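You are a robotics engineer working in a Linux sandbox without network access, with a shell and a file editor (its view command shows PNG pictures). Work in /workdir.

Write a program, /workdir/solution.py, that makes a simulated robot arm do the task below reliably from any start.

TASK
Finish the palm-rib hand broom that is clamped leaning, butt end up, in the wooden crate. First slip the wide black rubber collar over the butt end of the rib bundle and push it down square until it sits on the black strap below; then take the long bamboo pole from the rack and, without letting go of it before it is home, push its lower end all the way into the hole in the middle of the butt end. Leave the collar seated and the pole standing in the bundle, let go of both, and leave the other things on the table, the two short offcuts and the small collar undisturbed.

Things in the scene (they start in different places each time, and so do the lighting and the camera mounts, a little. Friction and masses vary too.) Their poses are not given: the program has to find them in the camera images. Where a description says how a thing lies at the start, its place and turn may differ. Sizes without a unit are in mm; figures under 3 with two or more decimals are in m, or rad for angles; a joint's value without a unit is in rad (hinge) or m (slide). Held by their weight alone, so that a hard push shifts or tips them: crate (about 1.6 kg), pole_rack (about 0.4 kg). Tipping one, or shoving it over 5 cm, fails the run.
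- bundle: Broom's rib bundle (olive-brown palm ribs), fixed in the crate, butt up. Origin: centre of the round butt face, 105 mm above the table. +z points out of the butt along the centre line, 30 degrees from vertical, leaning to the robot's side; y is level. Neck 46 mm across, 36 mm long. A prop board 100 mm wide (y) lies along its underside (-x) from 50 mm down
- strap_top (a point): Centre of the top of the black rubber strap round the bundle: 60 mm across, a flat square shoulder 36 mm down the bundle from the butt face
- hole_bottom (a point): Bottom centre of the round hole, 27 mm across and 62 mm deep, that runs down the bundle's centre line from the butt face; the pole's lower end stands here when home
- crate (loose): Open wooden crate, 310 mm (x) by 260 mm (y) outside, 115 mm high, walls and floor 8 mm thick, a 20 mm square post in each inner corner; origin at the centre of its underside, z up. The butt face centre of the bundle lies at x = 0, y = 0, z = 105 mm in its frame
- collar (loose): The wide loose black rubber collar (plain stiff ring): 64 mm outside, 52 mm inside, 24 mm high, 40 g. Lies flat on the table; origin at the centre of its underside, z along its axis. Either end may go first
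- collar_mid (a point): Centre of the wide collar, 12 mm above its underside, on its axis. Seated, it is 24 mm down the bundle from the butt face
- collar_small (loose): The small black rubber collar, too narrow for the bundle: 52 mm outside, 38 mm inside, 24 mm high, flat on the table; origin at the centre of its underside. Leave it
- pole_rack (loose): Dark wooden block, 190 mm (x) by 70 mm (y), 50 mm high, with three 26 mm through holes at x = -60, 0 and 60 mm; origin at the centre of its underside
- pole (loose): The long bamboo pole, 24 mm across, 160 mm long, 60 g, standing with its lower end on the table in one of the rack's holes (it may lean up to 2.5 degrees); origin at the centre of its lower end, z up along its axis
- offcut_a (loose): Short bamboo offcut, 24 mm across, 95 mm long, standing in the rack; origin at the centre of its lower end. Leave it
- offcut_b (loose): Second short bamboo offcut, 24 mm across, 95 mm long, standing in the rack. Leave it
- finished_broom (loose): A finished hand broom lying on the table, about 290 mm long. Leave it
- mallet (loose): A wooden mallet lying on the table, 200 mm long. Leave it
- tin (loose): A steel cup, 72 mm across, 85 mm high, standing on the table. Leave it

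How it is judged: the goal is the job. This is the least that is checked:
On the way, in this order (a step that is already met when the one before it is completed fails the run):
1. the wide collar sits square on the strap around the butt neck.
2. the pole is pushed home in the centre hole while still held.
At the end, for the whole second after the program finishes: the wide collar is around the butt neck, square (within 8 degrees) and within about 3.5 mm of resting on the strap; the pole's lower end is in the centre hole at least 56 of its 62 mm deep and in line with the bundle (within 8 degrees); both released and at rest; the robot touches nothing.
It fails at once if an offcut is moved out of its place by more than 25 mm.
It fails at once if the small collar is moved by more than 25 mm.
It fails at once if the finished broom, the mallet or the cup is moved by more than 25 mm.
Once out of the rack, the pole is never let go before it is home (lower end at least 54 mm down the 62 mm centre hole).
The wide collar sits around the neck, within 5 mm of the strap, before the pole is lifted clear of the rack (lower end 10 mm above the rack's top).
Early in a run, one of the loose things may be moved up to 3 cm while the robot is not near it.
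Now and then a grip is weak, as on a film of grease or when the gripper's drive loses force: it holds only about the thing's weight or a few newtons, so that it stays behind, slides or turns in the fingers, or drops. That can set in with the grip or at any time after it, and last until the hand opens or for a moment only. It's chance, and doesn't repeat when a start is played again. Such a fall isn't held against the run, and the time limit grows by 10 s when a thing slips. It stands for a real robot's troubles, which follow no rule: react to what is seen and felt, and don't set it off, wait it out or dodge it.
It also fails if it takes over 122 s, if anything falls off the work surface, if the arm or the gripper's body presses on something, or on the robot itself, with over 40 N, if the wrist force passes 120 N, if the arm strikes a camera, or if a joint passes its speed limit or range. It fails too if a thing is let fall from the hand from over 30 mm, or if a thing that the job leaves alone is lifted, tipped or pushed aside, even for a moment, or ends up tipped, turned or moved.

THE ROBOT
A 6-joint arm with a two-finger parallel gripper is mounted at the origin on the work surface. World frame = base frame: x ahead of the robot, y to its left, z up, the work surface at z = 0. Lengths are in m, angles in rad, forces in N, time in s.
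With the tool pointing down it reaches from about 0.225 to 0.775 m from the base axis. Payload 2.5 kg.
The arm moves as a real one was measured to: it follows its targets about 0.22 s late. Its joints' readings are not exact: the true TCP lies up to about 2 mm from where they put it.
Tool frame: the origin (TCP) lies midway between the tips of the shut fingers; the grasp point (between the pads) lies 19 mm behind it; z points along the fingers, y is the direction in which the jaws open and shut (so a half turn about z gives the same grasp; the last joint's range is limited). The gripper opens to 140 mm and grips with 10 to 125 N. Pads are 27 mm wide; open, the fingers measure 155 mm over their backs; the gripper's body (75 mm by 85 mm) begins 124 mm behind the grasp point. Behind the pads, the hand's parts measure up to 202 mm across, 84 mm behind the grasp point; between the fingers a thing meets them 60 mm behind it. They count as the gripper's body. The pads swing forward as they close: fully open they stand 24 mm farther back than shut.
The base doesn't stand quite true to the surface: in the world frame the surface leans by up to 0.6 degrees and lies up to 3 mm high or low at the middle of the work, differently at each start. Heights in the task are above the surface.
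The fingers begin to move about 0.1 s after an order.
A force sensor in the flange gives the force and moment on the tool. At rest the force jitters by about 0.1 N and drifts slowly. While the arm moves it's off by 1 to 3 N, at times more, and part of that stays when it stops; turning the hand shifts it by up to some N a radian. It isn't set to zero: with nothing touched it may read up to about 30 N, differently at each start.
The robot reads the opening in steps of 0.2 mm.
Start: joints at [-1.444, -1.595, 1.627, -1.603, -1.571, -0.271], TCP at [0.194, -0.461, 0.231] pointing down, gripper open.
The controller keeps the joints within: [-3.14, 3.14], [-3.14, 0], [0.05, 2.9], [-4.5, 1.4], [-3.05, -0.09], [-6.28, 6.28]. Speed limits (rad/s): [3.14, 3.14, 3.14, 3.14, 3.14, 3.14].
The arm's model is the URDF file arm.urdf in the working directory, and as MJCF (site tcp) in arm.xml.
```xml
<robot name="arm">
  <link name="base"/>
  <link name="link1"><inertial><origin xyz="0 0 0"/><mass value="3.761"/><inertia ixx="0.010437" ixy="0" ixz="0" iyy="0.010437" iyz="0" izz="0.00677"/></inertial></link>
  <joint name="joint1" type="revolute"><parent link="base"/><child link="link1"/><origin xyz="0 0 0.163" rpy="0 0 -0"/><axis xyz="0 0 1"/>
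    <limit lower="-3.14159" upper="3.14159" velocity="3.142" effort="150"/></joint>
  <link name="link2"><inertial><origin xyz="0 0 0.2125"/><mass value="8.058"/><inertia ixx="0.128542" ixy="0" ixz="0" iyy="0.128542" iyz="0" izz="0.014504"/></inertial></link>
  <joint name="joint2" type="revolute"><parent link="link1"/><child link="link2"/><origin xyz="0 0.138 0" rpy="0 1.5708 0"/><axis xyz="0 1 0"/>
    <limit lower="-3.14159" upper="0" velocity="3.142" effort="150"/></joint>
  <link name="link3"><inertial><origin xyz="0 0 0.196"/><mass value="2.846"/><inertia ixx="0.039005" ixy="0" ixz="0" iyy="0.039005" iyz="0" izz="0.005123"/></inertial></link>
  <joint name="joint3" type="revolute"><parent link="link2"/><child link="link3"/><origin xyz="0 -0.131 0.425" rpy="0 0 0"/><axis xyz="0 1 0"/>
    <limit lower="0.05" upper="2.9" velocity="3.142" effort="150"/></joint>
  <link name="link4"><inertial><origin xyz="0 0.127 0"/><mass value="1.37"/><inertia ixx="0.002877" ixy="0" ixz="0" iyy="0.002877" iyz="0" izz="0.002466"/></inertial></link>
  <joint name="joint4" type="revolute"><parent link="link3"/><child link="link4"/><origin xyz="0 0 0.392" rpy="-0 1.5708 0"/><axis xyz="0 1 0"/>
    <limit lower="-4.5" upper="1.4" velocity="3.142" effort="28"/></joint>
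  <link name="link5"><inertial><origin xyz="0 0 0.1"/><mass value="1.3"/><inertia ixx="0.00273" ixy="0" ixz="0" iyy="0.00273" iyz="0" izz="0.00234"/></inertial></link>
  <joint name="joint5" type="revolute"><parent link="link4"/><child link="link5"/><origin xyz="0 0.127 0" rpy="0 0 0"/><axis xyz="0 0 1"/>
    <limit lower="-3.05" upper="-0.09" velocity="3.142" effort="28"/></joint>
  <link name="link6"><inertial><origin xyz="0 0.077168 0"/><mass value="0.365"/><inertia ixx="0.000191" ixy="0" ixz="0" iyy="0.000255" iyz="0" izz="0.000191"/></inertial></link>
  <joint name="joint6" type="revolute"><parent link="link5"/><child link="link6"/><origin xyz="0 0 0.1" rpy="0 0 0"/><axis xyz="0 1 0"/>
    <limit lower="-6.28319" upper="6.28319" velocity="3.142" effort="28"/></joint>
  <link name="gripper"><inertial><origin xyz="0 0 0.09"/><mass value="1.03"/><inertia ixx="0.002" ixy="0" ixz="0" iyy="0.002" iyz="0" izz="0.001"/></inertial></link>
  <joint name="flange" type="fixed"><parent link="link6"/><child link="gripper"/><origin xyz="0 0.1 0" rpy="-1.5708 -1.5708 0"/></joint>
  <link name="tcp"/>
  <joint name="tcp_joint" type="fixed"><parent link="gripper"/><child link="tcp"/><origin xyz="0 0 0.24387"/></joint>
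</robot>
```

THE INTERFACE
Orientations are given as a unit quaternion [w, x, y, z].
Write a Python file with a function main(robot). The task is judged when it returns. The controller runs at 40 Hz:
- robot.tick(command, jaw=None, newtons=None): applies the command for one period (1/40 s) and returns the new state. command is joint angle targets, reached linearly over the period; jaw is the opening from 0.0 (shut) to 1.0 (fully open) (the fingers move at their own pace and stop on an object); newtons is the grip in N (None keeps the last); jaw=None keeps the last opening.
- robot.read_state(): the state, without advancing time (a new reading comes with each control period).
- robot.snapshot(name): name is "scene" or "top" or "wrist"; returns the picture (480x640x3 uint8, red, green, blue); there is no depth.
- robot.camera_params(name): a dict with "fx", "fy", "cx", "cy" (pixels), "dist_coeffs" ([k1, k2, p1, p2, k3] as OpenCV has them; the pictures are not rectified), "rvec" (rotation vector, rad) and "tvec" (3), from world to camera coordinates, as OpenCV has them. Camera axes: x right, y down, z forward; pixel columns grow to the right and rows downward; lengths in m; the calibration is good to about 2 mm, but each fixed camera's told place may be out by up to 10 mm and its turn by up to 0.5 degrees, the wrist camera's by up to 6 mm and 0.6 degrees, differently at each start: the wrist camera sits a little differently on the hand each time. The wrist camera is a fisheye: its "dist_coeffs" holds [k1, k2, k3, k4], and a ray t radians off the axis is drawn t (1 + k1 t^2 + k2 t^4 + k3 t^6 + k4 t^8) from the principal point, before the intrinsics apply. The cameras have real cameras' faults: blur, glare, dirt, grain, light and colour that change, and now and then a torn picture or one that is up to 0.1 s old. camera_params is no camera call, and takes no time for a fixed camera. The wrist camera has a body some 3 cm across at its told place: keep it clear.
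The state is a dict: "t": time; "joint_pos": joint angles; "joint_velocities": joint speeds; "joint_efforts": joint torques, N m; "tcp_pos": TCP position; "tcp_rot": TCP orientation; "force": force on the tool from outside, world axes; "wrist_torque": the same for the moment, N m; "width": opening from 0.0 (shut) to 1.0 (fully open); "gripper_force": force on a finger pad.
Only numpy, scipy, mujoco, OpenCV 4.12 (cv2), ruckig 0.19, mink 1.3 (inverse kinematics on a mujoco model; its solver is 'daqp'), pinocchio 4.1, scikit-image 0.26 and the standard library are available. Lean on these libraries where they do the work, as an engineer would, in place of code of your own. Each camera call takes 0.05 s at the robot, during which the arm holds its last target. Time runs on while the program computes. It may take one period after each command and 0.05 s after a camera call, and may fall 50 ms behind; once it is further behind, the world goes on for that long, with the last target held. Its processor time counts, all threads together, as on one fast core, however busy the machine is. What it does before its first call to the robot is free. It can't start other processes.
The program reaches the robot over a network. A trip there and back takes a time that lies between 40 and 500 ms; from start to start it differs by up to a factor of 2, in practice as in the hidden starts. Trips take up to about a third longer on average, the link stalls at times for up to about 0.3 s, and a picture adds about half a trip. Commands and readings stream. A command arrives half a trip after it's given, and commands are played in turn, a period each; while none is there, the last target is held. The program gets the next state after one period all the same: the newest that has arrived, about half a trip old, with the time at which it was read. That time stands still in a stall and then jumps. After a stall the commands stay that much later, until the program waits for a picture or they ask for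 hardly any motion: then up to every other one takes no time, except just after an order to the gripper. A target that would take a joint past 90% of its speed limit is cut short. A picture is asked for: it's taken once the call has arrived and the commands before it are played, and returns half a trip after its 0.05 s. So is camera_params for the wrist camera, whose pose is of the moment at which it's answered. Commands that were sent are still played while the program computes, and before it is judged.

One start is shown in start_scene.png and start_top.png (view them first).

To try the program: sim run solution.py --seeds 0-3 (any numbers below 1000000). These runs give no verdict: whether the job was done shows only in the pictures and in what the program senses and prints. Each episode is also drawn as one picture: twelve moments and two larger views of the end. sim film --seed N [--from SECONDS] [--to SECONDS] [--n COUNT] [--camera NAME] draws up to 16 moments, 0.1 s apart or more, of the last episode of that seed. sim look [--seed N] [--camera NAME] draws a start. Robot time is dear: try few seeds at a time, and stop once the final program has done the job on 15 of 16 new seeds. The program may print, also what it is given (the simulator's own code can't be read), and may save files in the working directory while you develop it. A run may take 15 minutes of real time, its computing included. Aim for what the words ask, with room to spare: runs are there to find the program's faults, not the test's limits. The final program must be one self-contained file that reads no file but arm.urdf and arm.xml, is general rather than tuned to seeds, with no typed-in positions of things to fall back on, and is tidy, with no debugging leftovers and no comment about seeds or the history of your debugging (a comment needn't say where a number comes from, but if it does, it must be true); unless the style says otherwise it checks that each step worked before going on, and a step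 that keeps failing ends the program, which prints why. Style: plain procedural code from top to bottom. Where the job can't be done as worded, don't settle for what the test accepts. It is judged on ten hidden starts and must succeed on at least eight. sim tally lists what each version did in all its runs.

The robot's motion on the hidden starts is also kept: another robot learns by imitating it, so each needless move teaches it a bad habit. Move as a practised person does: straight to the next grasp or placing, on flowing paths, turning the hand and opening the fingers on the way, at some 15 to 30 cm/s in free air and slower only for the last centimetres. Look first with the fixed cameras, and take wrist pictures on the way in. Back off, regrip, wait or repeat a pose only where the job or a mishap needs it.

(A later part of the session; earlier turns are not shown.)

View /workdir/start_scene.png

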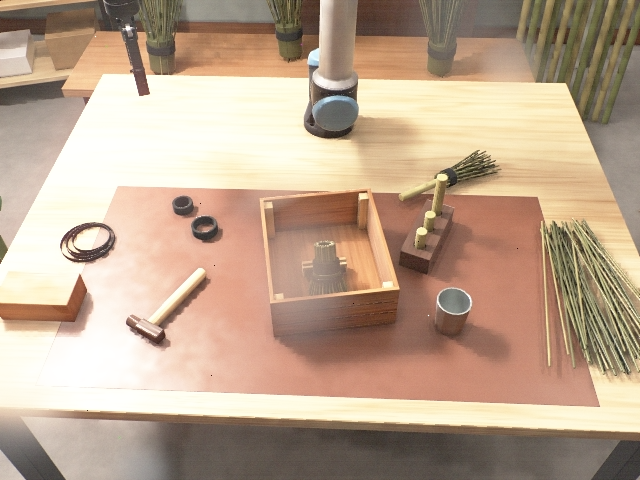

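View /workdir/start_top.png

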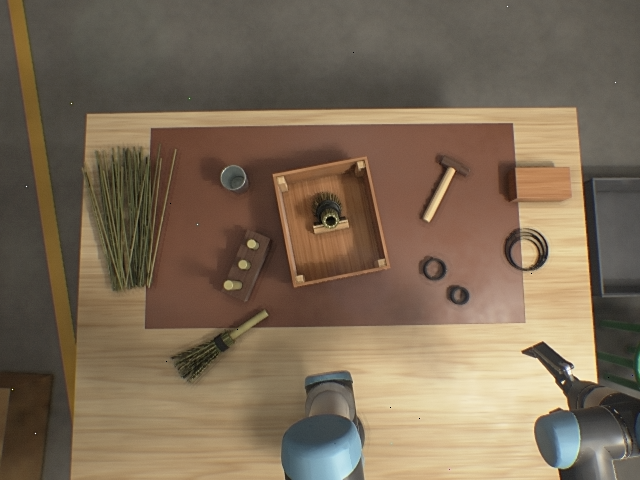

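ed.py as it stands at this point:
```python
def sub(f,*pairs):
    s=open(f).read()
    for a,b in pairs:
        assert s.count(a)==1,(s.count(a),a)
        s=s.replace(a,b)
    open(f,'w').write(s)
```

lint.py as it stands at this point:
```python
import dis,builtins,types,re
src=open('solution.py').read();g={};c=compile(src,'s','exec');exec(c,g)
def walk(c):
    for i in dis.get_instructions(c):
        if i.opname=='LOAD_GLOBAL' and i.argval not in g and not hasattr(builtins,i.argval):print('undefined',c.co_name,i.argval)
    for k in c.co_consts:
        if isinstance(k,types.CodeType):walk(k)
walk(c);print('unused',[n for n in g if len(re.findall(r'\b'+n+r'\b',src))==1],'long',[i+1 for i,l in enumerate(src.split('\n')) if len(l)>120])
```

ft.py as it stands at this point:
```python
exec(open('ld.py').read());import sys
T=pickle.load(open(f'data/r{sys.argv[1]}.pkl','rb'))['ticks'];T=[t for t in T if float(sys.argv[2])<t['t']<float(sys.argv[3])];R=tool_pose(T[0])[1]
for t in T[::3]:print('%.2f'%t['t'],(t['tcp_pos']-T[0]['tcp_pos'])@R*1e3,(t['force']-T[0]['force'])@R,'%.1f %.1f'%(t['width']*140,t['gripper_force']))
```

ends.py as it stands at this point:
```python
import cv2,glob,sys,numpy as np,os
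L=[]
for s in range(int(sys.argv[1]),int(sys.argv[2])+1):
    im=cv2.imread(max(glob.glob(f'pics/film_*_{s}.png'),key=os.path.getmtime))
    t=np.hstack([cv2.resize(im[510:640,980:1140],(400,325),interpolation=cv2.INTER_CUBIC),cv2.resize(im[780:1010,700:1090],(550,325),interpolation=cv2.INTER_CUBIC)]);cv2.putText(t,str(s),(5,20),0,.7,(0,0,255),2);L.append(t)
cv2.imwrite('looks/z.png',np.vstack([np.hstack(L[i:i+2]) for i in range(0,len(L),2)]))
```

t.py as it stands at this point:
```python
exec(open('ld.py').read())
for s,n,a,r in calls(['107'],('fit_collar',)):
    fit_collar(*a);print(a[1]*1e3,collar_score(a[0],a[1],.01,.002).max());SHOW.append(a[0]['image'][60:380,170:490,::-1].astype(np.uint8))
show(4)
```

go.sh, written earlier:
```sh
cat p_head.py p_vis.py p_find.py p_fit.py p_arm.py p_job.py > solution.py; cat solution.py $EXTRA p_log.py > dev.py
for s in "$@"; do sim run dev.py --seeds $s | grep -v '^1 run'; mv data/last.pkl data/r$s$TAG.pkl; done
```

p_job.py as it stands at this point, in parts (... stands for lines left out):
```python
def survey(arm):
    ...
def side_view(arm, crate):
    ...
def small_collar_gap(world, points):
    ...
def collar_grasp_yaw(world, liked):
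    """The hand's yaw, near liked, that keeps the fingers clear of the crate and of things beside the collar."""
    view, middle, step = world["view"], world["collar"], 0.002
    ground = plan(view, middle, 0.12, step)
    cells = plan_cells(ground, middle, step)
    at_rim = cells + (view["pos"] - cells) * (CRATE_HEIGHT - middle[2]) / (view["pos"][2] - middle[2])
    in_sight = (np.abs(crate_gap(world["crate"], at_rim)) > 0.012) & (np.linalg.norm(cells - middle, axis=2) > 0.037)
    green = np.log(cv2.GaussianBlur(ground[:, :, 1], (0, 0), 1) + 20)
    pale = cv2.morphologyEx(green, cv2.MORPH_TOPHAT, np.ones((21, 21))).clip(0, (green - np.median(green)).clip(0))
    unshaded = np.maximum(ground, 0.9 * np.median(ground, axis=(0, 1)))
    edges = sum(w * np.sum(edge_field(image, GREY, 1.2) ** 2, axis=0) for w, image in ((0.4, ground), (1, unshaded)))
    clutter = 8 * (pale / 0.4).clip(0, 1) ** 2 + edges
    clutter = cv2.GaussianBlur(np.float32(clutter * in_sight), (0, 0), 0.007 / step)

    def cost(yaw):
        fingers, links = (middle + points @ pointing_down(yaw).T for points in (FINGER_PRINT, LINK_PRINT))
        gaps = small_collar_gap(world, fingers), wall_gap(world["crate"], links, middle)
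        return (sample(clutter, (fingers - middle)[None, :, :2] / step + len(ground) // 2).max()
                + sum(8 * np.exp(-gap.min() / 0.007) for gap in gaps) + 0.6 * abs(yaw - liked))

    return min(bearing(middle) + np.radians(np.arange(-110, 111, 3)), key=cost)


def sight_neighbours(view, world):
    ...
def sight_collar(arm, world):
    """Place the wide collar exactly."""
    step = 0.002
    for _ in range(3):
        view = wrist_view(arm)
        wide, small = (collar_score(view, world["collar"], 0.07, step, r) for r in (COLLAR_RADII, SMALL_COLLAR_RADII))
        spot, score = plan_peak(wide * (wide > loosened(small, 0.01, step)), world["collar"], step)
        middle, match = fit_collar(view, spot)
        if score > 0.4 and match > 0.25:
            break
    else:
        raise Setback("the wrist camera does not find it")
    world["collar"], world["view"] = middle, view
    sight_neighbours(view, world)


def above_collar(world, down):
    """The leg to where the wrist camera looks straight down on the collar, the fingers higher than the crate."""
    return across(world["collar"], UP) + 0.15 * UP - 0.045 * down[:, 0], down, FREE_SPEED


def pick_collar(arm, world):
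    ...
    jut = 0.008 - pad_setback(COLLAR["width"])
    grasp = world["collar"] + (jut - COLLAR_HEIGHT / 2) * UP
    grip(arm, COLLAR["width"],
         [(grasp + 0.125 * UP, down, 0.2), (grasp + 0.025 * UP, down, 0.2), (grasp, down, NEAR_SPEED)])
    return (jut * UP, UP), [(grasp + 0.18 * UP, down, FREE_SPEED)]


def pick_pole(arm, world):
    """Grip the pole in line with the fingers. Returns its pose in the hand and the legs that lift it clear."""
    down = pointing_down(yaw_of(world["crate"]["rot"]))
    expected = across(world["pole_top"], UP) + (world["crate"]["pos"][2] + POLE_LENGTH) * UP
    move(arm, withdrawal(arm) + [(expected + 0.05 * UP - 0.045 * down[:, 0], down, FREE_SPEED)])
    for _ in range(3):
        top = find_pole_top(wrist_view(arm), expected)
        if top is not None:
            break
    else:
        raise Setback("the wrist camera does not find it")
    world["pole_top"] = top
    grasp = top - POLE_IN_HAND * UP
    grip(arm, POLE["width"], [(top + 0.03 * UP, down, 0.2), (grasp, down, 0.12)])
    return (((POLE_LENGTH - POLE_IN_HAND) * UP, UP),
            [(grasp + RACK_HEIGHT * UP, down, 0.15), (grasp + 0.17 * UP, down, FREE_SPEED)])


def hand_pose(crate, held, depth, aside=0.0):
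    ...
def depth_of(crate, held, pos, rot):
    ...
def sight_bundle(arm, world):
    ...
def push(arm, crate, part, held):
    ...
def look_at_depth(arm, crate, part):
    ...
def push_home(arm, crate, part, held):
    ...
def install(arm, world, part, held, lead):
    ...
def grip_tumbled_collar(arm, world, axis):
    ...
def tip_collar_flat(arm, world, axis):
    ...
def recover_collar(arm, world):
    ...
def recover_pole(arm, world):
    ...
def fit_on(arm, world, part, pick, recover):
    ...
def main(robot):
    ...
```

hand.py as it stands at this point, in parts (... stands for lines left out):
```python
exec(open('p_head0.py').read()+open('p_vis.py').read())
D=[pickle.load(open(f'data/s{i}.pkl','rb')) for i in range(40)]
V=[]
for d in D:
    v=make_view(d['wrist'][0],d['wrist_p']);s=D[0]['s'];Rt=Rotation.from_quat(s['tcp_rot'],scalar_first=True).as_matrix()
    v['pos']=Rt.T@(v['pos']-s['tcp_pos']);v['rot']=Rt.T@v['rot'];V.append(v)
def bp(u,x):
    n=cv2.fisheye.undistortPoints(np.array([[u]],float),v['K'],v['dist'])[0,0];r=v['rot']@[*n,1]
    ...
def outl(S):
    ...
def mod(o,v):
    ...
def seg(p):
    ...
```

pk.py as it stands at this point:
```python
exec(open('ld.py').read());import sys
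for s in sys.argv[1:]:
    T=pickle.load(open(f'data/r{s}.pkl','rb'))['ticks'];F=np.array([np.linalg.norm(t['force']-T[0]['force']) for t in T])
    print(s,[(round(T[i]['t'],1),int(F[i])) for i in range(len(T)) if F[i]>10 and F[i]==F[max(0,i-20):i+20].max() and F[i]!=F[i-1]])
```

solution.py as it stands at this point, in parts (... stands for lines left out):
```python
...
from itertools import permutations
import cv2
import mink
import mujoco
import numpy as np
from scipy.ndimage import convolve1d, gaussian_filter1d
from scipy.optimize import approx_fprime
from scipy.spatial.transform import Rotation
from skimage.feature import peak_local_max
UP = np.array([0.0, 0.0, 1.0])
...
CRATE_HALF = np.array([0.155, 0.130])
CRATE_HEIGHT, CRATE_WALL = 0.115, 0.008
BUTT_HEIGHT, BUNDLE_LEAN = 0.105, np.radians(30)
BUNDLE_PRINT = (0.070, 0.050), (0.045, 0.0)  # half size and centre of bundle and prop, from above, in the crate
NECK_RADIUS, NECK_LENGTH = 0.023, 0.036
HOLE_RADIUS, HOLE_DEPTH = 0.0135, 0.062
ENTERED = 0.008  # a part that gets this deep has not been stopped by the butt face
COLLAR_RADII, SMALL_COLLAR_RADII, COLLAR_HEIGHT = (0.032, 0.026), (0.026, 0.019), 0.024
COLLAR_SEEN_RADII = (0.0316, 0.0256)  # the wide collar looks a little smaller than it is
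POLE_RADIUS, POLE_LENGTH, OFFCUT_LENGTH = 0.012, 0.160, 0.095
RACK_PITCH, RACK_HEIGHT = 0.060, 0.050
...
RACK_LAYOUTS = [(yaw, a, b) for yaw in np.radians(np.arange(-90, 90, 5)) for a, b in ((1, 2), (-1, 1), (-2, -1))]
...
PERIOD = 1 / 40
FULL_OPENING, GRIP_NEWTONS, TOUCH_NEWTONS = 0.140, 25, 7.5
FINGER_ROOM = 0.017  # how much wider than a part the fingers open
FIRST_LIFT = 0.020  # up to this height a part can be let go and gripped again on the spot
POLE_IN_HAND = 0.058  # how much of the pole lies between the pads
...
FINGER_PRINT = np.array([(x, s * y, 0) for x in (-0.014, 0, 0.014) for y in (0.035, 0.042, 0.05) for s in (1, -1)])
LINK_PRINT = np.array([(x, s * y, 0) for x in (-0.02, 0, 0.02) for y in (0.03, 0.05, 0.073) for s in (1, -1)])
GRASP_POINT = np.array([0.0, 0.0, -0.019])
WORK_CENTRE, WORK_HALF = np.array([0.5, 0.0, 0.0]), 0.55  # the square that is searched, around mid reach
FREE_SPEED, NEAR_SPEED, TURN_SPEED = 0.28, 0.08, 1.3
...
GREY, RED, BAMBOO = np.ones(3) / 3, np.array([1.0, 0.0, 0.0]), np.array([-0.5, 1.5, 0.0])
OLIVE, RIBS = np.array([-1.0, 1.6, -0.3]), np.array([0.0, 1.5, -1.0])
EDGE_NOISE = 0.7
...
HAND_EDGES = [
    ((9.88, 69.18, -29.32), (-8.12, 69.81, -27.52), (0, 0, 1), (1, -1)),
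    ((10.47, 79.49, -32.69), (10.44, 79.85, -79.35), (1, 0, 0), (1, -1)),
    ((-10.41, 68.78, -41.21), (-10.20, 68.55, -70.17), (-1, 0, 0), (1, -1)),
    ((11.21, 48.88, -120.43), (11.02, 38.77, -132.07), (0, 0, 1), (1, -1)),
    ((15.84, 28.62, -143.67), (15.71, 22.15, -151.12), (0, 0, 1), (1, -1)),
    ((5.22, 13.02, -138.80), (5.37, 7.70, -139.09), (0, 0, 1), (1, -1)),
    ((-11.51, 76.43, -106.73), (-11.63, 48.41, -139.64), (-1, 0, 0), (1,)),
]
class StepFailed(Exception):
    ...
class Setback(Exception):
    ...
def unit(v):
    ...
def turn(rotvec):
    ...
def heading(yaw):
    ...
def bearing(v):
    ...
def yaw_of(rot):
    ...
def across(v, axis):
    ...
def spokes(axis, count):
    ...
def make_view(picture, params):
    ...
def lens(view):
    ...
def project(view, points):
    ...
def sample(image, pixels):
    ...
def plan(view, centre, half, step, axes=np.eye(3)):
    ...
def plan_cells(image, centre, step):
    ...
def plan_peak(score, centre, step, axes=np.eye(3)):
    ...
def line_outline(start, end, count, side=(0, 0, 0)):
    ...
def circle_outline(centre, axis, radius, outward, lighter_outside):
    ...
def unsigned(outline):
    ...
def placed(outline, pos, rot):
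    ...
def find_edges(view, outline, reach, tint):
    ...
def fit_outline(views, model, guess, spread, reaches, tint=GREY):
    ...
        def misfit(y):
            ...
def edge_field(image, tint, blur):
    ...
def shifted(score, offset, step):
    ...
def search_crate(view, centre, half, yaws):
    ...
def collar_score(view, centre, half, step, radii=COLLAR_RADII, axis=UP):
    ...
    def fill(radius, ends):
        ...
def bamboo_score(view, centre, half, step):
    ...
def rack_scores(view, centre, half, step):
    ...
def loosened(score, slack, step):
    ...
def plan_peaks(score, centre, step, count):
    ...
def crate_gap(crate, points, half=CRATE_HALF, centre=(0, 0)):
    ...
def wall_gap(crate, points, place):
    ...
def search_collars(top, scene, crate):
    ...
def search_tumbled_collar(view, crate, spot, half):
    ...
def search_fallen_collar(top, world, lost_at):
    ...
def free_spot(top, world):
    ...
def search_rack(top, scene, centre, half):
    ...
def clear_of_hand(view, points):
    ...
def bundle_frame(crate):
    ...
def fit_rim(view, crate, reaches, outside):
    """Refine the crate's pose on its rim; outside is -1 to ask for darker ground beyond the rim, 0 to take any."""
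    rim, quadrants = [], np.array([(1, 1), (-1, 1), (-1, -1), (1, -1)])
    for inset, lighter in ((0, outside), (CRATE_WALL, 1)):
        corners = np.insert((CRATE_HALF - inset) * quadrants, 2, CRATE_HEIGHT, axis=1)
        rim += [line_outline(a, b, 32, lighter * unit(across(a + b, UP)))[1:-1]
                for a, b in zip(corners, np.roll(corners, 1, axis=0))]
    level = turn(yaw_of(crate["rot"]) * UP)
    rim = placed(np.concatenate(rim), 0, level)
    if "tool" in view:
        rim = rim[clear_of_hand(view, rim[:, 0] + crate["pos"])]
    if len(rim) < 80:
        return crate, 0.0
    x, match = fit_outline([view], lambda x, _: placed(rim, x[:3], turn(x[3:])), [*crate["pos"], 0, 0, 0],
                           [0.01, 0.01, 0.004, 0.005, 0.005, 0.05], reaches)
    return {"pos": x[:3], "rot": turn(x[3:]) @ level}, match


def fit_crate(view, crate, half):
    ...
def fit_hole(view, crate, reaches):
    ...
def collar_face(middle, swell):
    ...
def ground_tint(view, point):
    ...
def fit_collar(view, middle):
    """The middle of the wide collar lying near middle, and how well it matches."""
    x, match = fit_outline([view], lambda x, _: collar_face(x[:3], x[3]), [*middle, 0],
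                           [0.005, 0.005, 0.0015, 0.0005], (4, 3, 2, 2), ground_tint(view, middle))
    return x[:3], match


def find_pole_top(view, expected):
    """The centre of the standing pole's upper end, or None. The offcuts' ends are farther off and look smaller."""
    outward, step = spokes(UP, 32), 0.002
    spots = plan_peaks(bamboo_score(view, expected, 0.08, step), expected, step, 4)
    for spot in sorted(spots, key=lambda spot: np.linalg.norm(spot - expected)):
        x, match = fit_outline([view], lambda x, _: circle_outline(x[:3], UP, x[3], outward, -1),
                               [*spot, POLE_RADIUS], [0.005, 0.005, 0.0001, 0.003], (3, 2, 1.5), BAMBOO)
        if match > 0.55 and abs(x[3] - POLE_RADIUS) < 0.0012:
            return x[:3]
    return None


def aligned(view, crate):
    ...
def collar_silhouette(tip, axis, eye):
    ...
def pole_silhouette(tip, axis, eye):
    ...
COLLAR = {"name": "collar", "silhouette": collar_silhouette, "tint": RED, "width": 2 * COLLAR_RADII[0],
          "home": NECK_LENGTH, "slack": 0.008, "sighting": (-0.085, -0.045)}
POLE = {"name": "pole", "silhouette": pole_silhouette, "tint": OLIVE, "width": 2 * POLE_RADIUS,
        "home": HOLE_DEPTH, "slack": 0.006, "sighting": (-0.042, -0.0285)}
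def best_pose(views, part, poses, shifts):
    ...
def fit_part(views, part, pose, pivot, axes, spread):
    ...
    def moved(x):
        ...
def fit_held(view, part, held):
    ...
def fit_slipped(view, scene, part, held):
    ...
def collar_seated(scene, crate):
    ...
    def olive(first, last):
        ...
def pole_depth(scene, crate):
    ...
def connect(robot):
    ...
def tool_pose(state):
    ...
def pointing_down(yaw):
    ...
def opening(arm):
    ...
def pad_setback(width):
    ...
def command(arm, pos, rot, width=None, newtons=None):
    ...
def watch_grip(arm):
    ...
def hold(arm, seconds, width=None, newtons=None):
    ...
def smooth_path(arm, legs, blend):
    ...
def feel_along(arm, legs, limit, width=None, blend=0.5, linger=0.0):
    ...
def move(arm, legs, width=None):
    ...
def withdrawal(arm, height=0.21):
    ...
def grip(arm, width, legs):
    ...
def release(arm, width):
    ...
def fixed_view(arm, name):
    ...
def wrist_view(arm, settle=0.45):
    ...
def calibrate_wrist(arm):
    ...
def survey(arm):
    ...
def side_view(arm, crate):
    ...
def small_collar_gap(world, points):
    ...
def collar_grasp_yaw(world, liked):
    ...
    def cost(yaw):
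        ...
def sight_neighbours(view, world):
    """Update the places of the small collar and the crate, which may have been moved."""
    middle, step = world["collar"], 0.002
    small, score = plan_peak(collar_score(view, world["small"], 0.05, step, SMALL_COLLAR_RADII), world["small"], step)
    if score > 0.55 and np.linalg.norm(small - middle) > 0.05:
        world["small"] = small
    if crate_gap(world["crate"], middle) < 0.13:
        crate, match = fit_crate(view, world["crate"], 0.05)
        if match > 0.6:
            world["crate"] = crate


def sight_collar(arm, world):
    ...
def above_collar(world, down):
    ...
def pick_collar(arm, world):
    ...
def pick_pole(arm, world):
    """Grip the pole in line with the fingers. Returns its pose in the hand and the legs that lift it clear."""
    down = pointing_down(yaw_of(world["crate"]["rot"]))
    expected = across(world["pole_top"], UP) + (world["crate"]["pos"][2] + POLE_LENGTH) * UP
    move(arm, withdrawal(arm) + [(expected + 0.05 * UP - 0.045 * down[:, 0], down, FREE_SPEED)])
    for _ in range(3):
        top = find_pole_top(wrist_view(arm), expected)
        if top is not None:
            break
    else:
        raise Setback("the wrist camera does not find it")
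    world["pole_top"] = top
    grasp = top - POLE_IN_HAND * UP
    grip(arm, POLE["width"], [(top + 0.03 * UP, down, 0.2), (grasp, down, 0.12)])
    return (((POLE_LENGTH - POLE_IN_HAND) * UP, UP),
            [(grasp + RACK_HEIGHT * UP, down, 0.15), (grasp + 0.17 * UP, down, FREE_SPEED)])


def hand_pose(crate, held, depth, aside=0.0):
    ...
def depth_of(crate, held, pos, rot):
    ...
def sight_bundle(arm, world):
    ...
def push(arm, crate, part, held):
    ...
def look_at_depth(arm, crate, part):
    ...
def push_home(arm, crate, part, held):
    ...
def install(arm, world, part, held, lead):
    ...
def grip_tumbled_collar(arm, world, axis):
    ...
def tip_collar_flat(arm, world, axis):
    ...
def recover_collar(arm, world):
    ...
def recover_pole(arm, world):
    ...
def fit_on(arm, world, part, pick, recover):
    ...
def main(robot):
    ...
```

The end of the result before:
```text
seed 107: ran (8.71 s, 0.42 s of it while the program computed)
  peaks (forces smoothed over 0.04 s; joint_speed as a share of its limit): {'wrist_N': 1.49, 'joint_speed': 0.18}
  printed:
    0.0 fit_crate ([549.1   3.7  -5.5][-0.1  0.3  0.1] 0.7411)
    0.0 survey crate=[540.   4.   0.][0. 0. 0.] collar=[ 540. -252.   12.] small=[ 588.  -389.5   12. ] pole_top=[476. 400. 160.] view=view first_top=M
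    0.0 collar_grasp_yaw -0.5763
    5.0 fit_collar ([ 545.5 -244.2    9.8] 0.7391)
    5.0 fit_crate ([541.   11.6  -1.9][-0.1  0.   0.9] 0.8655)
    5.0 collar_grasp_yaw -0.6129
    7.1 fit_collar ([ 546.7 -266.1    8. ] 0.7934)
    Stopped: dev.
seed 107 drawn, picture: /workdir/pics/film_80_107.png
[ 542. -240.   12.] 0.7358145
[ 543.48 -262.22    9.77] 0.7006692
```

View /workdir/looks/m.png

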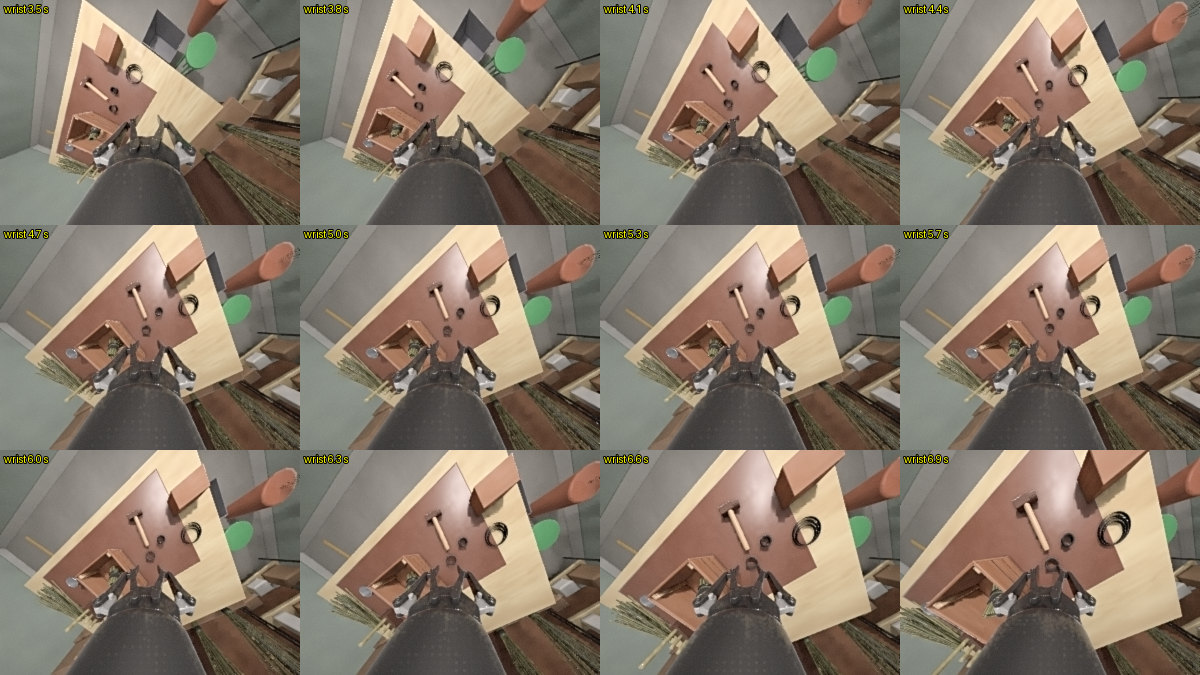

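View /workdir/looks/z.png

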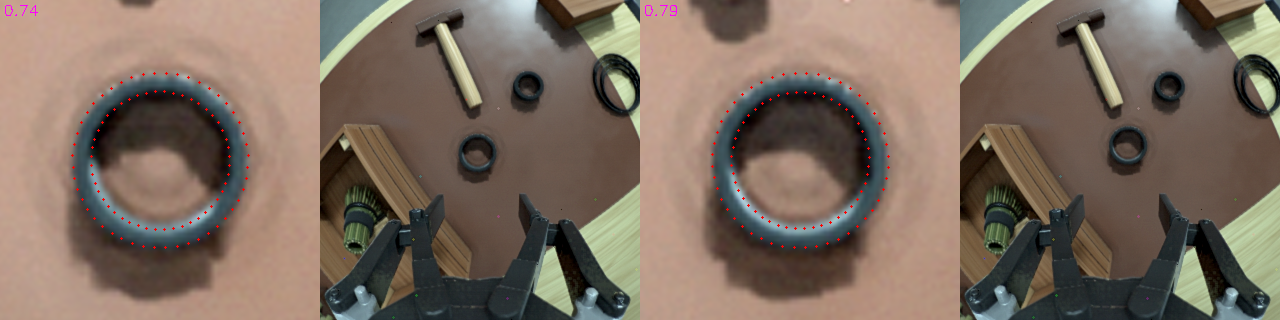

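```bash
cd /workdir; python - <<'E'
from ed import sub
s=open('p_job.py').read()
a=s.index('def above_collar');b=s.index('def pick_pole')
s=s[:a]+'''def above_collar(world, down, height=0.15, back=0.045, speed=FREE_SPEED):
    """The leg to a height over the table, the fingers standing back so that the camera is over the collar."""
    return across(world["collar"], UP) + height * UP - back * down[:, 0], down, speed


def approach_collar(arm, world):
    """Bring the hand close over the collar and sight it there: seen from higher up, it may yet be moved."""
    def crate_room():
        links = world["collar"] - back * down[:, 0] + LINK_PRINT @ down.T
        return wall_gap(world["crate"], links, world["collar"]).min()

    width, back = COLLAR["width"] + FINGER_ROOM, 0.035
    down = pointing_down(collar_grasp_yaw(world, (yaw_of(arm["rot"]) + yaw_of(world["crate"]["rot"])) / 2))
    lead = withdrawal(arm, 0.15) + [above_collar(world, down)]
    if crate_room() < 0.055:
        # The fixed cameras are too rough for going down beside the crate's wall.
        move(arm, lead, width)
        sight_collar(arm, world)
        down = pointing_down(collar_grasp_yaw(world, yaw_of(down)))
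        if crate_room() < 0.035:
            back = 0.0
        lead = [above_collar(world, down, 0.13, back, 0.2)]
    move(arm, lead + [above_collar(world, down, world["collar"][2] + 0.045, back, 0.2)], width)
    sight_collar(arm, world)


def pick_collar(arm, world):
    """Grip the wide collar from outside. Returns its pose in the hand and the legs that lift it clear."""
    approach_collar(arm, world)
    down = arm["rot"]
    if np.linalg.norm(across(world["collar"] - arm["pos"], UP)) > 0.005:
        down = pointing_down(collar_grasp_yaw(world, yaw_of(down)))
    jut = 0.008 - pad_setback(COLLAR["width"])
    grasp = world["collar"] + (jut - COLLAR_HEIGHT / 2) * UP
    grip(arm, COLLAR["width"], [(grasp + 0.045 * UP, down, 0.12), (grasp, down, NEAR_SPEED)])
    return (jut * UP, UP), [(grasp + 0.18 * UP, down, FREE_SPEED)]


'''+s[b:]
open('p_job.py','w').write(s)
sub('p_job.py',('''    green = np.log(cv2''','''    if "tool" in view:
        in_sight &= clear_of_hand(view, cells.reshape(-1, 3)).reshape(in_sight.shape)
    green = np.log(cv2'''),
('''    """Place the wide collar exactly."""
    step = 0.002
''','''    """Place the wide collar exactly."""
    step, floor = 0.002, CRATE_WALL * (crate_gap(world["crate"], world["collar"]) < 0)
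    expected = across(world["collar"], UP) + (floor + COLLAR_HEIGHT / 2) * UP
'''),('collar_score(view, world["collar"], 0.07','collar_score(view, expected, 0.07'),('0.01, step)), world["collar"], step)','0.01, step)), expected, step)'))
E
bash go.sh; python lint.py; EXTRA=x_end.py bash go.sh 107 35 0 37 | grep -v 'drawn\|pole_top \|seated True'; sim tally | tail -4
```

```text
unused ['main'] long []
seed 107: ran (32.51 s, 0.53 s of it while the program computed)
  peaks (forces smoothed over 0.04 s; joint_speed as a share of its limit): {'wrist_N': 24.98, 'joint_speed': 0.35}
  printed:
    0.0 fit_crate ([549.1   3.7  -5.5][-0.1  0.3  0.1] 0.7411)
    0.0 survey crate=[540.   4.   0.][0. 0. 0.] collar=[ 540. -252.   12.] small=[ 588.  -389.5   12. ] pole_top=[476. 400. 160.] view=view first_top=M
    0.0 collar_grasp_yaw -0.5763
    5.1 fit_collar ([ 545.4 -244.3   10.1] 0.7296)
    5.1 fit_crate ([541.   11.6  -2. ][-0.1  0.   1. ] 0.8674)
    5.1 collar_grasp_yaw -0.6131
    7.2 fit_collar ([ 547.3 -266.5    9.9] 0.5904)
    7.2 collar_grasp_yaw -0.5928
    12.5 fit_crate ([542.7   8.7  -0.7][-0.2  0.   0.7] 0.8284)
    12.5 sight_bundle [542.6   9.3  -0.7][-0.2  0.   0.7]
    12.5 fit_held ([-1.4  0.   3.3] [-12.8   0.1 999.9])
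    16.1 push 0.0372
    25.9 fit_crate ([544.    8.   -0.8][-0.2  0.   0.8] 0.8518)
    25.9 sight_bundle [544.2   8.7  -0.9][-0.2  0.   0.8]
    25.9 fit_held ([ -0.6   0.2 102.1] [  -6.8    1.6 1000. ])
    29.4 push 0.0612
    The collar is seated and the pole is home.
    30.4 fit_crate ([553.1   3.3  -5.7][-0.1  0.3  0.1] 0.7379)
    END True 0.062419908153836426
seed 35: ran (31.15 s, 0.53 s of it while the program computed)
  peaks (forces smoothed over 0.04 s; joint_speed as a share of its limit): {'wrist_N': 20.22, 'joint_speed': 0.42}
  printed:
    0.0 fit_crate ([619.7  23.4   0.3][ 0.   0.2 10.2] 0.8934)
    0.0 survey crate=[619.3  37.3   0. ][ 0.  0. 10.] collar=[ 646.5 -153.5   12. ] small=[ 413.5 -364.    12. ] pole_top=[656. 288. 160.] view=view first_top=M
    0.0 collar_grasp_yaw -1.2629
    5.1 fit_collar ([ 644.2 -157.     9.8] 0.6572)
    5.1 fit_crate ([671.7  10.    0. ][0.  0.  0.8] 0.0000)
    5.1 collar_grasp_yaw -1.1640
    7.1 fit_collar ([ 643.6 -158.    10.7] 0.5111)
    7.1 fit_crate ([ 683.2 -102.5   -2.8][ 0.   0.  19.4] 0.0833)
    12.0 fit_crate ([602.1  54.    0.8][-0.1  0.1 11. ] 0.8323)
    12.0 sight_bundle [602.4  54.2   0.8][-0.1  0.1 11. ]
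    12.0 fit_held ([-1.6  0.2  4.4] [-16.    0.3 999.9])
    15.7 push 0.0378
    24.4 fit_crate ([603.7  53.7   0.9][-0.  0. 11.] 0.8561)
    24.4 sight_bundle [604.2  54.    0.9][-0.  0. 11.]
    24.4 fit_held ([ -0.5   0.6 101.8] [  -3.4    3.7 1000. ])
    28.2 push 0.0638
    The collar is seated and the pole is home.
    29.3 fit_crate ([607.5  43.9   2. ][ 0.   0.1 10.2] 0.8833)
    END True 0.059898223639500384
seed 0: ran (32.57 s, 0.53 s of it while the program computed)
  peaks (forces smoothed over 0.04 s; joint_speed as a share of its limit): {'wrist_N': 20.56, 'joint_speed': 0.32}
  printed:
    0.0 fit_crate ([559.   80.6  14. ][  0.3   0.4 -11.3] 0.8411)
    0.0 survey crate=[575.5  81.6   0. ][  0.    0.  -12.5] collar=[ 581.5 -369.5   12. ] small=[ 422.5 -288.    12. ] pole_top=[540. 440. 160.] view=view first_top=M
    0.0 collar_grasp_yaw -0.7057
    5.6 fit_collar ([ 579.8 -372.6   10.1] 0.5981)
    5.6 collar_grasp_yaw -0.7107
    11.6 fit_crate ([568.   61.5   4.1][ -0.    0.1 -10.6] 0.6873)
    11.6 sight_bundle [568.7  60.9   4.1][ -0.    0.1 -10.6]
    11.6 fit_held ([-0.7  0.   3.2] [-16.4   0.4 999.9])
    15.5 push 0.0384
    25.1 fit_crate ([569.1  60.6   3.7][ -0.1   0.1 -10.5] 0.7704)
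    25.1 sight_bundle [569.8  60.3   3.7][ -0.1   0.1 -10.5]
    25.1 fit_held ([ -0.1   0.  101.6] [  -0.1    1.  1000. ])
    29.2 push 0.0636
    The collar is seated and the pole is home.
    30.1 fit_crate ([565.8  62.8  13.4][  0.3   0.4 -11.2] 0.8148)
    END True 0.06182128403412536
seed 37: ran (32.82 s, 0.64 s of it while the program computed)
  peaks (forces smoothed over 0.04 s; joint_speed as a share of its limit): {'wrist_N': 21.98, 'joint_speed': 0.41}
  printed:
    0.0 fit_crate ([589.7 -82.5  -4.6][-0.5  0.1  4.3] 0.7361)
    0.0 survey crate=[587.7 -84.7   0. ][0. 0. 5.] collar=[ 512.  -285.5   12. ] small=[ 604.  -321.5   12. ] pole_top=[420. 288. 160.] view=view first_top=M
    0.0 collar_grasp_yaw -1.2766
    4.4 fit_collar ([ 509.8 -288.    11.1] 0.7246)
    4.4 fit_crate ([ 590.7 -113.9   -4.4][-0. -0.  5.] 0.6027)
    4.4 collar_grasp_yaw -1.4916
    6.4 fit_collar ([ 509.  -287.8   12.6] 0.5581)
    6.4 fit_crate ([ 625.  -206.6   -8.2][ 0.1 -0.   3.8] 0.2172)
    11.4 fit_crate ([571.  -97.5   0.1][-0.4 -0.   5.2] 0.7684)
    11.4 sight_bundle [571.2 -97.    0.1][-0.4  0.   5.2]
    11.4 fit_held ([-0.6  0.   4.2] [-11.8   0.5 999.9])
    16.8 push None
    16.8 fit_crate ([576.9 -91.6  -3.9][-0.4  0.1  4.3] 0.7405)
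    16.8 look_at_depth 0.0360
    26.7 fit_crate ([570.9 -97.5   0.1][-0.3 -0.   5.2] 0.7944)
    26.7 sight_bundle [571.2 -97.2   0.1][-0.3 -0.   5.2]
    26.7 fit_held ([ -0.2   0.7 102.5] [  -7.4    2.5 1000. ])
    29.9 push 0.0592
    The collar is seated and the pole is home.
    30.9 fit_crate ([580.4 -92.2  -4.4][-0.4  0.1  4.3] 0.7531)
    END True 0.06148054382324563
version 24, solution.py: 8 runs, on seeds 100-107; peak wrist force 122 N, highest fall 0 mm, largest shift of a thing to be left alone 0 mm
version 25, dev.py: 1 runs, on seeds 107; peak wrist force 2 N, highest fall 0 mm, largest shift of a thing to be left alone 0 mm
version 26, dev.py: 4 runs, on seeds 0,35,37,107; peak wrist force 25 N, highest fall 0 mm, largest shift of a thing to be left alone 0 mm
The program as it stands hasn't run.
```

```bash
cd /workdir; python ft.py 37 8 17 | awk 'NR%7==0'; sed -i 's/        if match > 0.6:/        if match > 0.7:/' p_job.py; bash go.sh; python lint.py; sim run solution.py --seeds 200-207 | grep -v drawn; python ends.py 200 207
```

View /workdir/looks/z.png

```text
8.45 [ 0.17 -0.14  0.09] [ 0.14  0.29 -2.36] 61.0 25.7
8.98 [  0.53  -0.48 -58.59] [1.51 0.66 0.82] 61.2 23.3
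9.50 [ -13.6    -1.58 -167.93] [0.66 1.24 0.1 ] 61.2 23.3
10.02 [ -77.47   -5.74 -165.79] [3.8  1.81 2.13] 61.2 23.3
10.56 [-147.26  -10.17 -153.18] [ 7.66 -0.68  2.95] 61.2 23.3
11.46 [-166.32  -11.54 -150.16] [ 8.43 -0.48  2.09] 61.2 23.3
12.00 [-167.55  -15.47 -148.  ] [ 8.28 -0.21  2.15] 61.2 23.3
12.52 [-182.49  -58.96 -121.79] [ 7.51 -0.45  2.68] 61.2 23.3
13.04 [-185.97  -74.99 -104.31] [ 8.25 -0.3   2.64] 61.2 23.3
13.57 [-185.97  -80.9   -94.39] [ 8.09 -0.61  2.74] 61.2 23.3
14.07 [-186.02  -90.91  -76.79] [ 8.17 -0.61  2.63] 61.2 23.3
14.62 [-185.98  -93.93  -71.8 ] [8.27 0.12 1.87] 61.2 23.3
15.15 [-186.04  -95.16  -70.05] [ 7.33  0.86 -0.46] 61.2 23.3
15.68 [-186.04  -96.19  -68.21] [ 7.18  0.6  -0.29] 61.2 23.3
16.19 [-186.03  -97.23  -66.45] [ 7.06  0.48 -0.42] 61.4 23.3
16.71 [-186.04  -97.52  -65.89] [ 7.41  0.59 -0.41] 61.4 23.3
unused ['main'] long []
seed 200: ran (31.15 s, 0.52 s of it while the program computed)
  peaks (forces smoothed over 0.04 s; joint_speed as a share of its limit): {'wrist_N': 20.1, 'joint_speed': 0.33}
  printed:
    The collar is seated and the pole is home.
seed 201: ran (31.22 s, 0.51 s of it while the program computed)
  peaks (forces smoothed over 0.04 s; joint_speed as a share of its limit): {'wrist_N': 18.87, 'joint_speed': 0.32}
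  printed:
    The collar is seated and the pole is home.
seed 202: ran (30.2 s, 0.53 s of it while the program computed)
  peaks (forces smoothed over 0.04 s; joint_speed as a share of its limit): {'wrist_N': 14.62, 'joint_speed': 0.28}
  printed:
    The collar is seated and the pole is home.
seed 203: ran (57.47 s, 1.01 s of it while the program computed)
  peaks (forces smoothed over 0.04 s; joint_speed as a share of its limit): {'wrist_N': 8.88, 'joint_speed': 0.31}
  printed:
    Setback with the pole: the wrist camera does not find it.
    Setback with the pole: the fingers did not close on it.
    Setback with the pole: the wrist camera does not find it.
    Setback with the pole: the wrist camera does not find it.
    Setback with the pole: the wrist camera does not find it.
    Stopped: five tries with the pole came to nothing.
seed 204: ran (30.11 s, 0.57 s of it while the program computed)
  peaks (forces smoothed over 0.04 s; joint_speed as a share of its limit): {'wrist_N': 16.66, 'joint_speed': 0.32}
  printed:
    The collar is seated and the pole is home.
seed 205: ran (28.47 s, 0.53 s of it while the program computed)
  peaks (forces smoothed over 0.04 s; joint_speed as a share of its limit): {'wrist_N': 18.18, 'joint_speed': 0.35}
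  printed:
    The collar is seated and the pole is home.
seed 206: ran (31.12 s, 0.51 s of it while the program computed)
  peaks (forces smoothed over 0.04 s; joint_speed as a share of its limit): {'wrist_N': 26.37, 'joint_speed': 0.35}
  printed:
    Setback with the collar: the grip went slack.
    The collar is seated and the pole is home.
seed 207: ran (31.28 s, 0.42 s of it while the program computed)
  peaks (forces smoothed over 0.04 s; joint_speed as a share of its limit): {'wrist_N': 17.26, 'joint_speed': 0.27}
  printed:
    The collar is seated and the pole is home.
8 run
```

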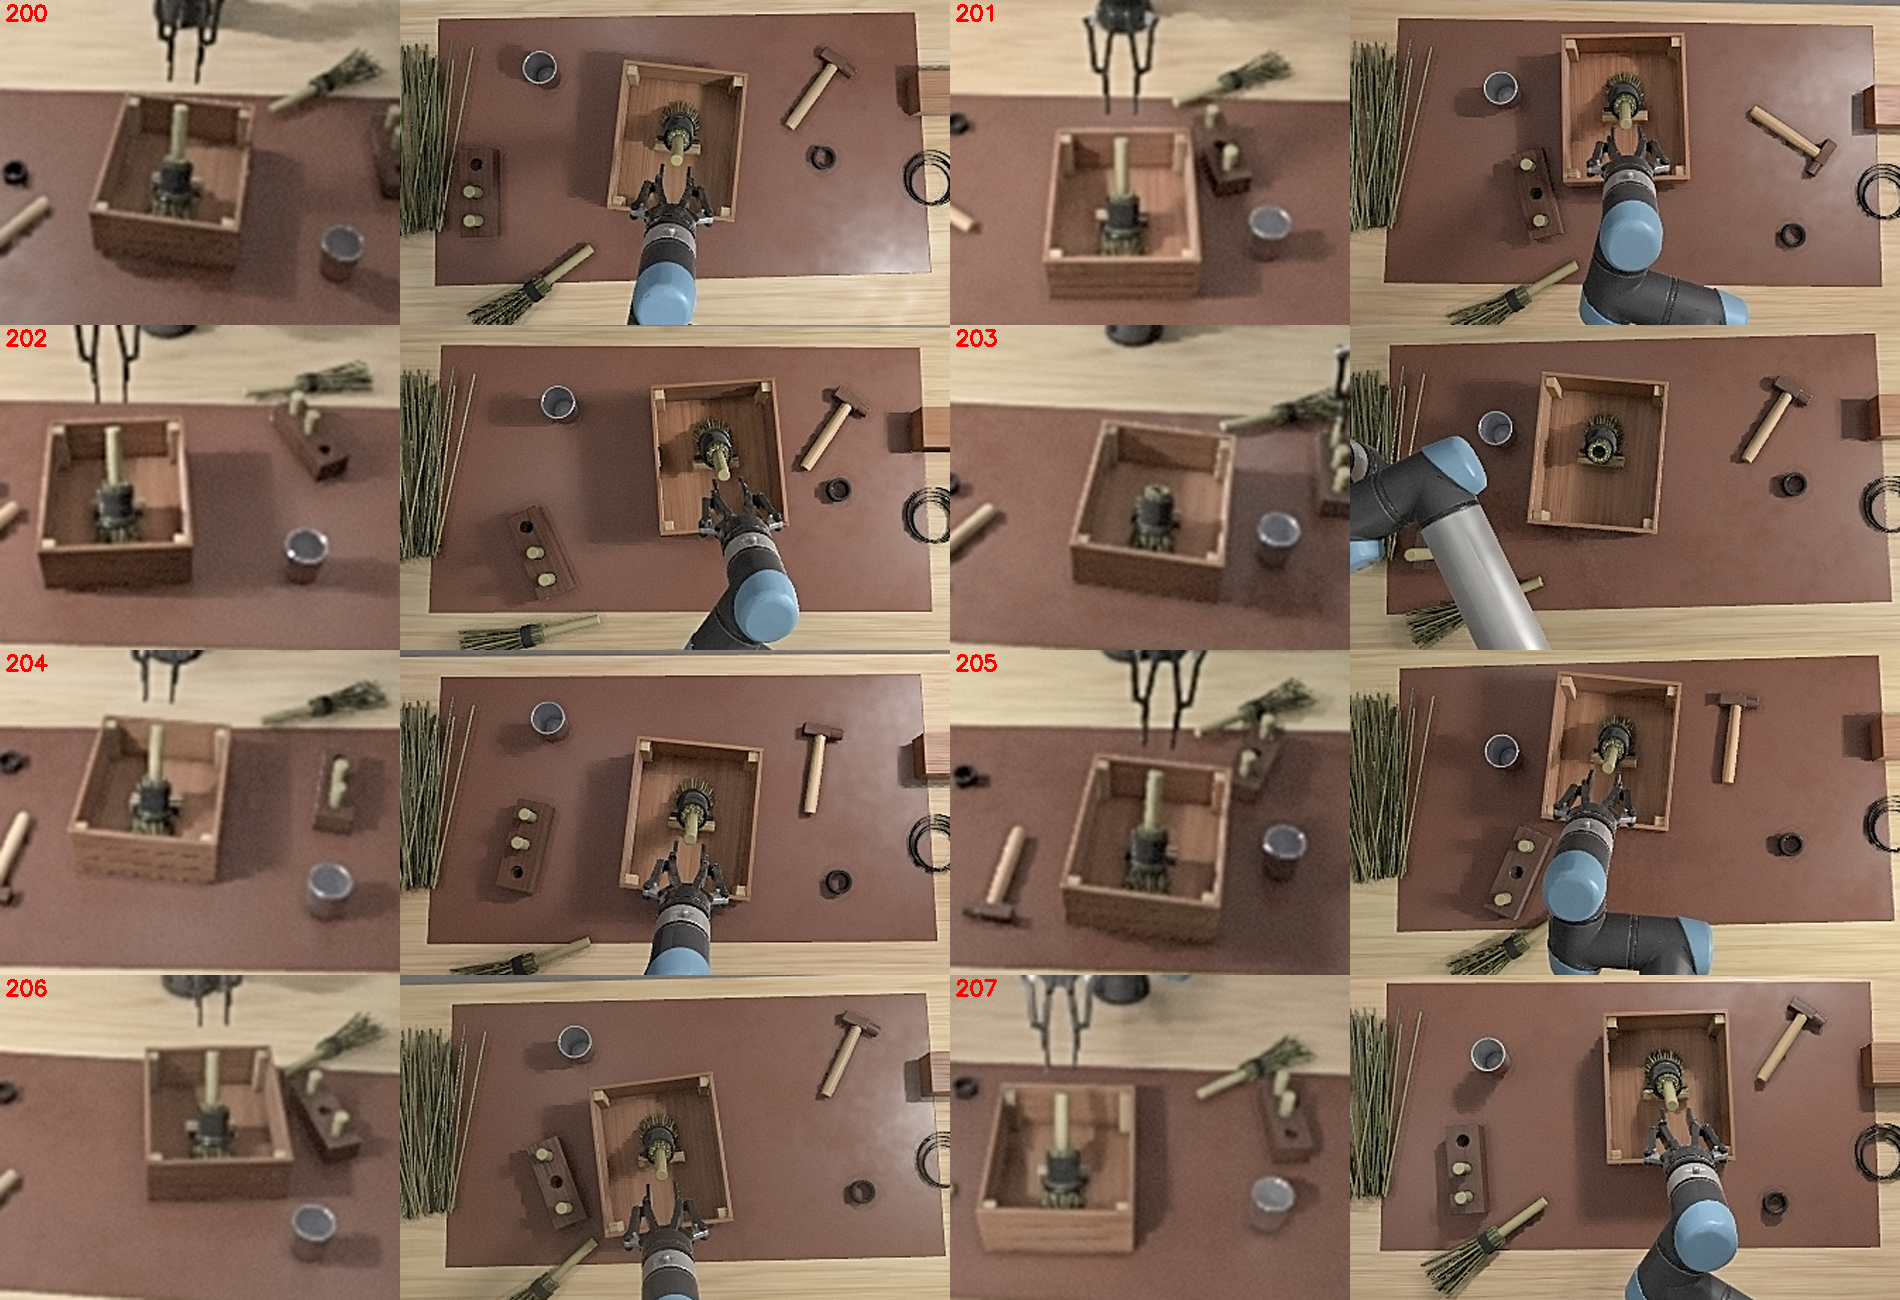

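```bash
cd /workdir; cat > x_stop.py <<'E'
def recover_pole(*a):raise StepFailed('dev')
E
EXTRA=x_stop.py bash go.sh 203; cat > t.py <<'E'
exec(open('ld.py').read())
V=pickle.load(open('data/r203.pkl','rb'))['views']
s,n,a,r=next(calls(['203'],('find_pole_top',)));find_pole_top(*a)
for v in (V[0],V[1],a[0]):
    u=project(v,a[1])[0];im=cv2.resize(cv2.getRectSubPix(v['image'].astype(np.uint8),(160,160),tuple(u))[:,:,::-1],(320,320));cv2.circle(im,(160,160),2,(0,0,255),-1);SHOW.append(im)
show(4)
E
python t.py
```

View /workdir/looks/z.png

```text
seed 203: ran (21.1 s, 0.47 s of it while the program computed)
  peaks (forces smoothed over 0.04 s; joint_speed as a share of its limit): {'wrist_N': 16.63, 'joint_speed': 0.31}
  printed:
    0.0 fit_crate ([636.   69.3  -1. ][-0.2 -0.2 -6.1] 0.7848)
    0.0 survey crate=[624.6  93.5   0. ][ 0.  0. -5.] collar=[ 472. -416.   12.] small=[ 560. -328.   12.] pole_top=[596. 424. 160.] view=view first_top=M
    0.0 collar_grasp_yaw -0.7573
    4.5 fit_collar ([ 459.3 -421.7   12.6] 0.6309)
    4.5 collar_grasp_yaw -0.7254
    10.4 fit_crate ([627.3  75.7   3.3][-0.4 -0.1 -5.8] 0.7839)
    10.4 sight_bundle [627.1  76.1   3.3][-0.4 -0.1 -5.8]
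    10.4 fit_held ([-1.2  0.2  3.1] [-11.3   0.2 999.9])
    14.3 push 0.0390
    17.6 find_pole_top None
    18.5 find_pole_top None
    19.4 find_pole_top None
    Setback with the pole: the wrist camera does not find it.
    Stopped: dev.
seed 203 drawn, picture: /workdir/pics/film_93_203.png
```

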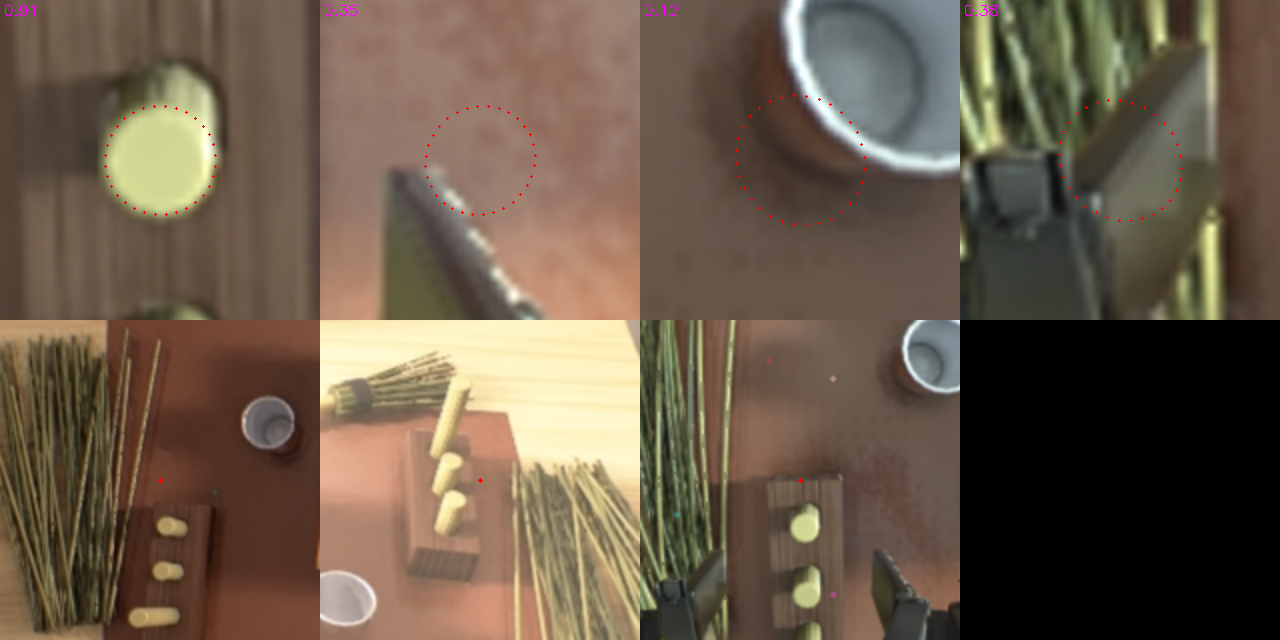

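```bash
cd /workdir; cat > t.py <<'E'
exec(open('ld.py').read())
D=[]
for i in range(40):
    d=pickle.load(open(f'data/s{i}.pkl','rb'));D.append((i,make_view(d['top'][0],d['top_p']),make_view(d['scene'][0],d['scene_p'])))
for s in ('107','203'):
    V=pickle.load(open(f'data/r{s}.pkl','rb'))['views'];D.append((s,*[dict(v,image=v['image'].astype(np.float32)) for v in V[:2]]))
st=.004;C=WORK_CENTRE;R={}
def shaft(v):
    o=0
    for z in (.11,.125,.14):
        f=edge_field(plan(v,C+z*UP,.55,st),BAMBOO,.7);g=cv2.GaussianBlur(f[1]**2,(0,0),.7);o=o+np.sqrt(shifted(g,(0,.012),st)*shifted(g,(0,-.012),st))/3
    return o
def rk(p,o):return [p*shifted(o,a*.06*heading(y),st)*shifted(o,b*.06*heading(y),st) for y,a,b in RACK_LAYOUTS]
for i,t,s in D:
    p,y,_=search_crate(t,C,.35,np.radians(np.arange(-20,21,2.5)));s=aligned(s,dict(pos=p,rot=turn(y*UP)))
    tr=search_rack(t,s,C,.55)[0] if i!='203' else np.array([.42,.425,.16])
    M=[(bamboo_score(v,C+.16*UP,.55,st),loosened(bamboo_score(v,C+.095*UP,.55,st),.007,st)) for v in(t,s)];sh=shaft(s)
    T=rk(*M[0]);T2=rk(M[0][0],loosened(bamboo_score(t,C+.095*UP,.55,st),.004,st))
    for name,TT,S in (('old',T,M[1]),('f.2',T,(M[1][0]+.2,M[1][1]+.2)),('f.2tight',T2,(M[1][0]+.2,M[1][1]+.2)),('shaft',T,(M[1][0]+.1+.5*sh,M[1][1]+.2)),('shaft tight',T2,(M[1][0]+.1+.5*sh,M[1][1]+.2))):
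        sc=np.max([a*loosened(b,.015,st) for a,b in zip(TT,rk(*S))],0);near=np.linalg.norm((plan_cells(sc,C,st)-tr)[:,:,:2],axis=2)<.03
        R.setdefault(name,[]).append((round(float(sc[near].max()/sc[~near].max()),2),i))
for k,v in R.items():print(k,sorted(v,key=lambda x:x[0])[:8])
E
python t.py
```

```text
old [(0.9, '203'), (1.19, 6), (1.51, 35), (1.92, 14), (2.26, '107'), (2.31, 1), (2.36, 17), (2.64, 23)]
f.2 [(1.38, '203'), (1.43, 6), (1.48, '107'), (1.6, 35), (1.61, 14), (2.01, 5), (2.23, 18), (2.28, 17)]
f.2tight [(1.39, '203'), (1.45, '107'), (1.47, 6), (1.66, 14), (2.09, 35), (2.16, 5), (2.3, 23), (2.39, 31)]
shaft [(1.44, 6), (1.58, '203'), (1.69, '107'), (1.76, 14), (1.82, 23), (2.03, 35), (2.28, 18), (2.46, 1)]
shaft tight [(1.48, 6), (1.71, '107'), (1.8, '203'), (1.81, 14), (1.82, 23), (2.46, 31), (2.6, 8), (2.65, 18)]
```

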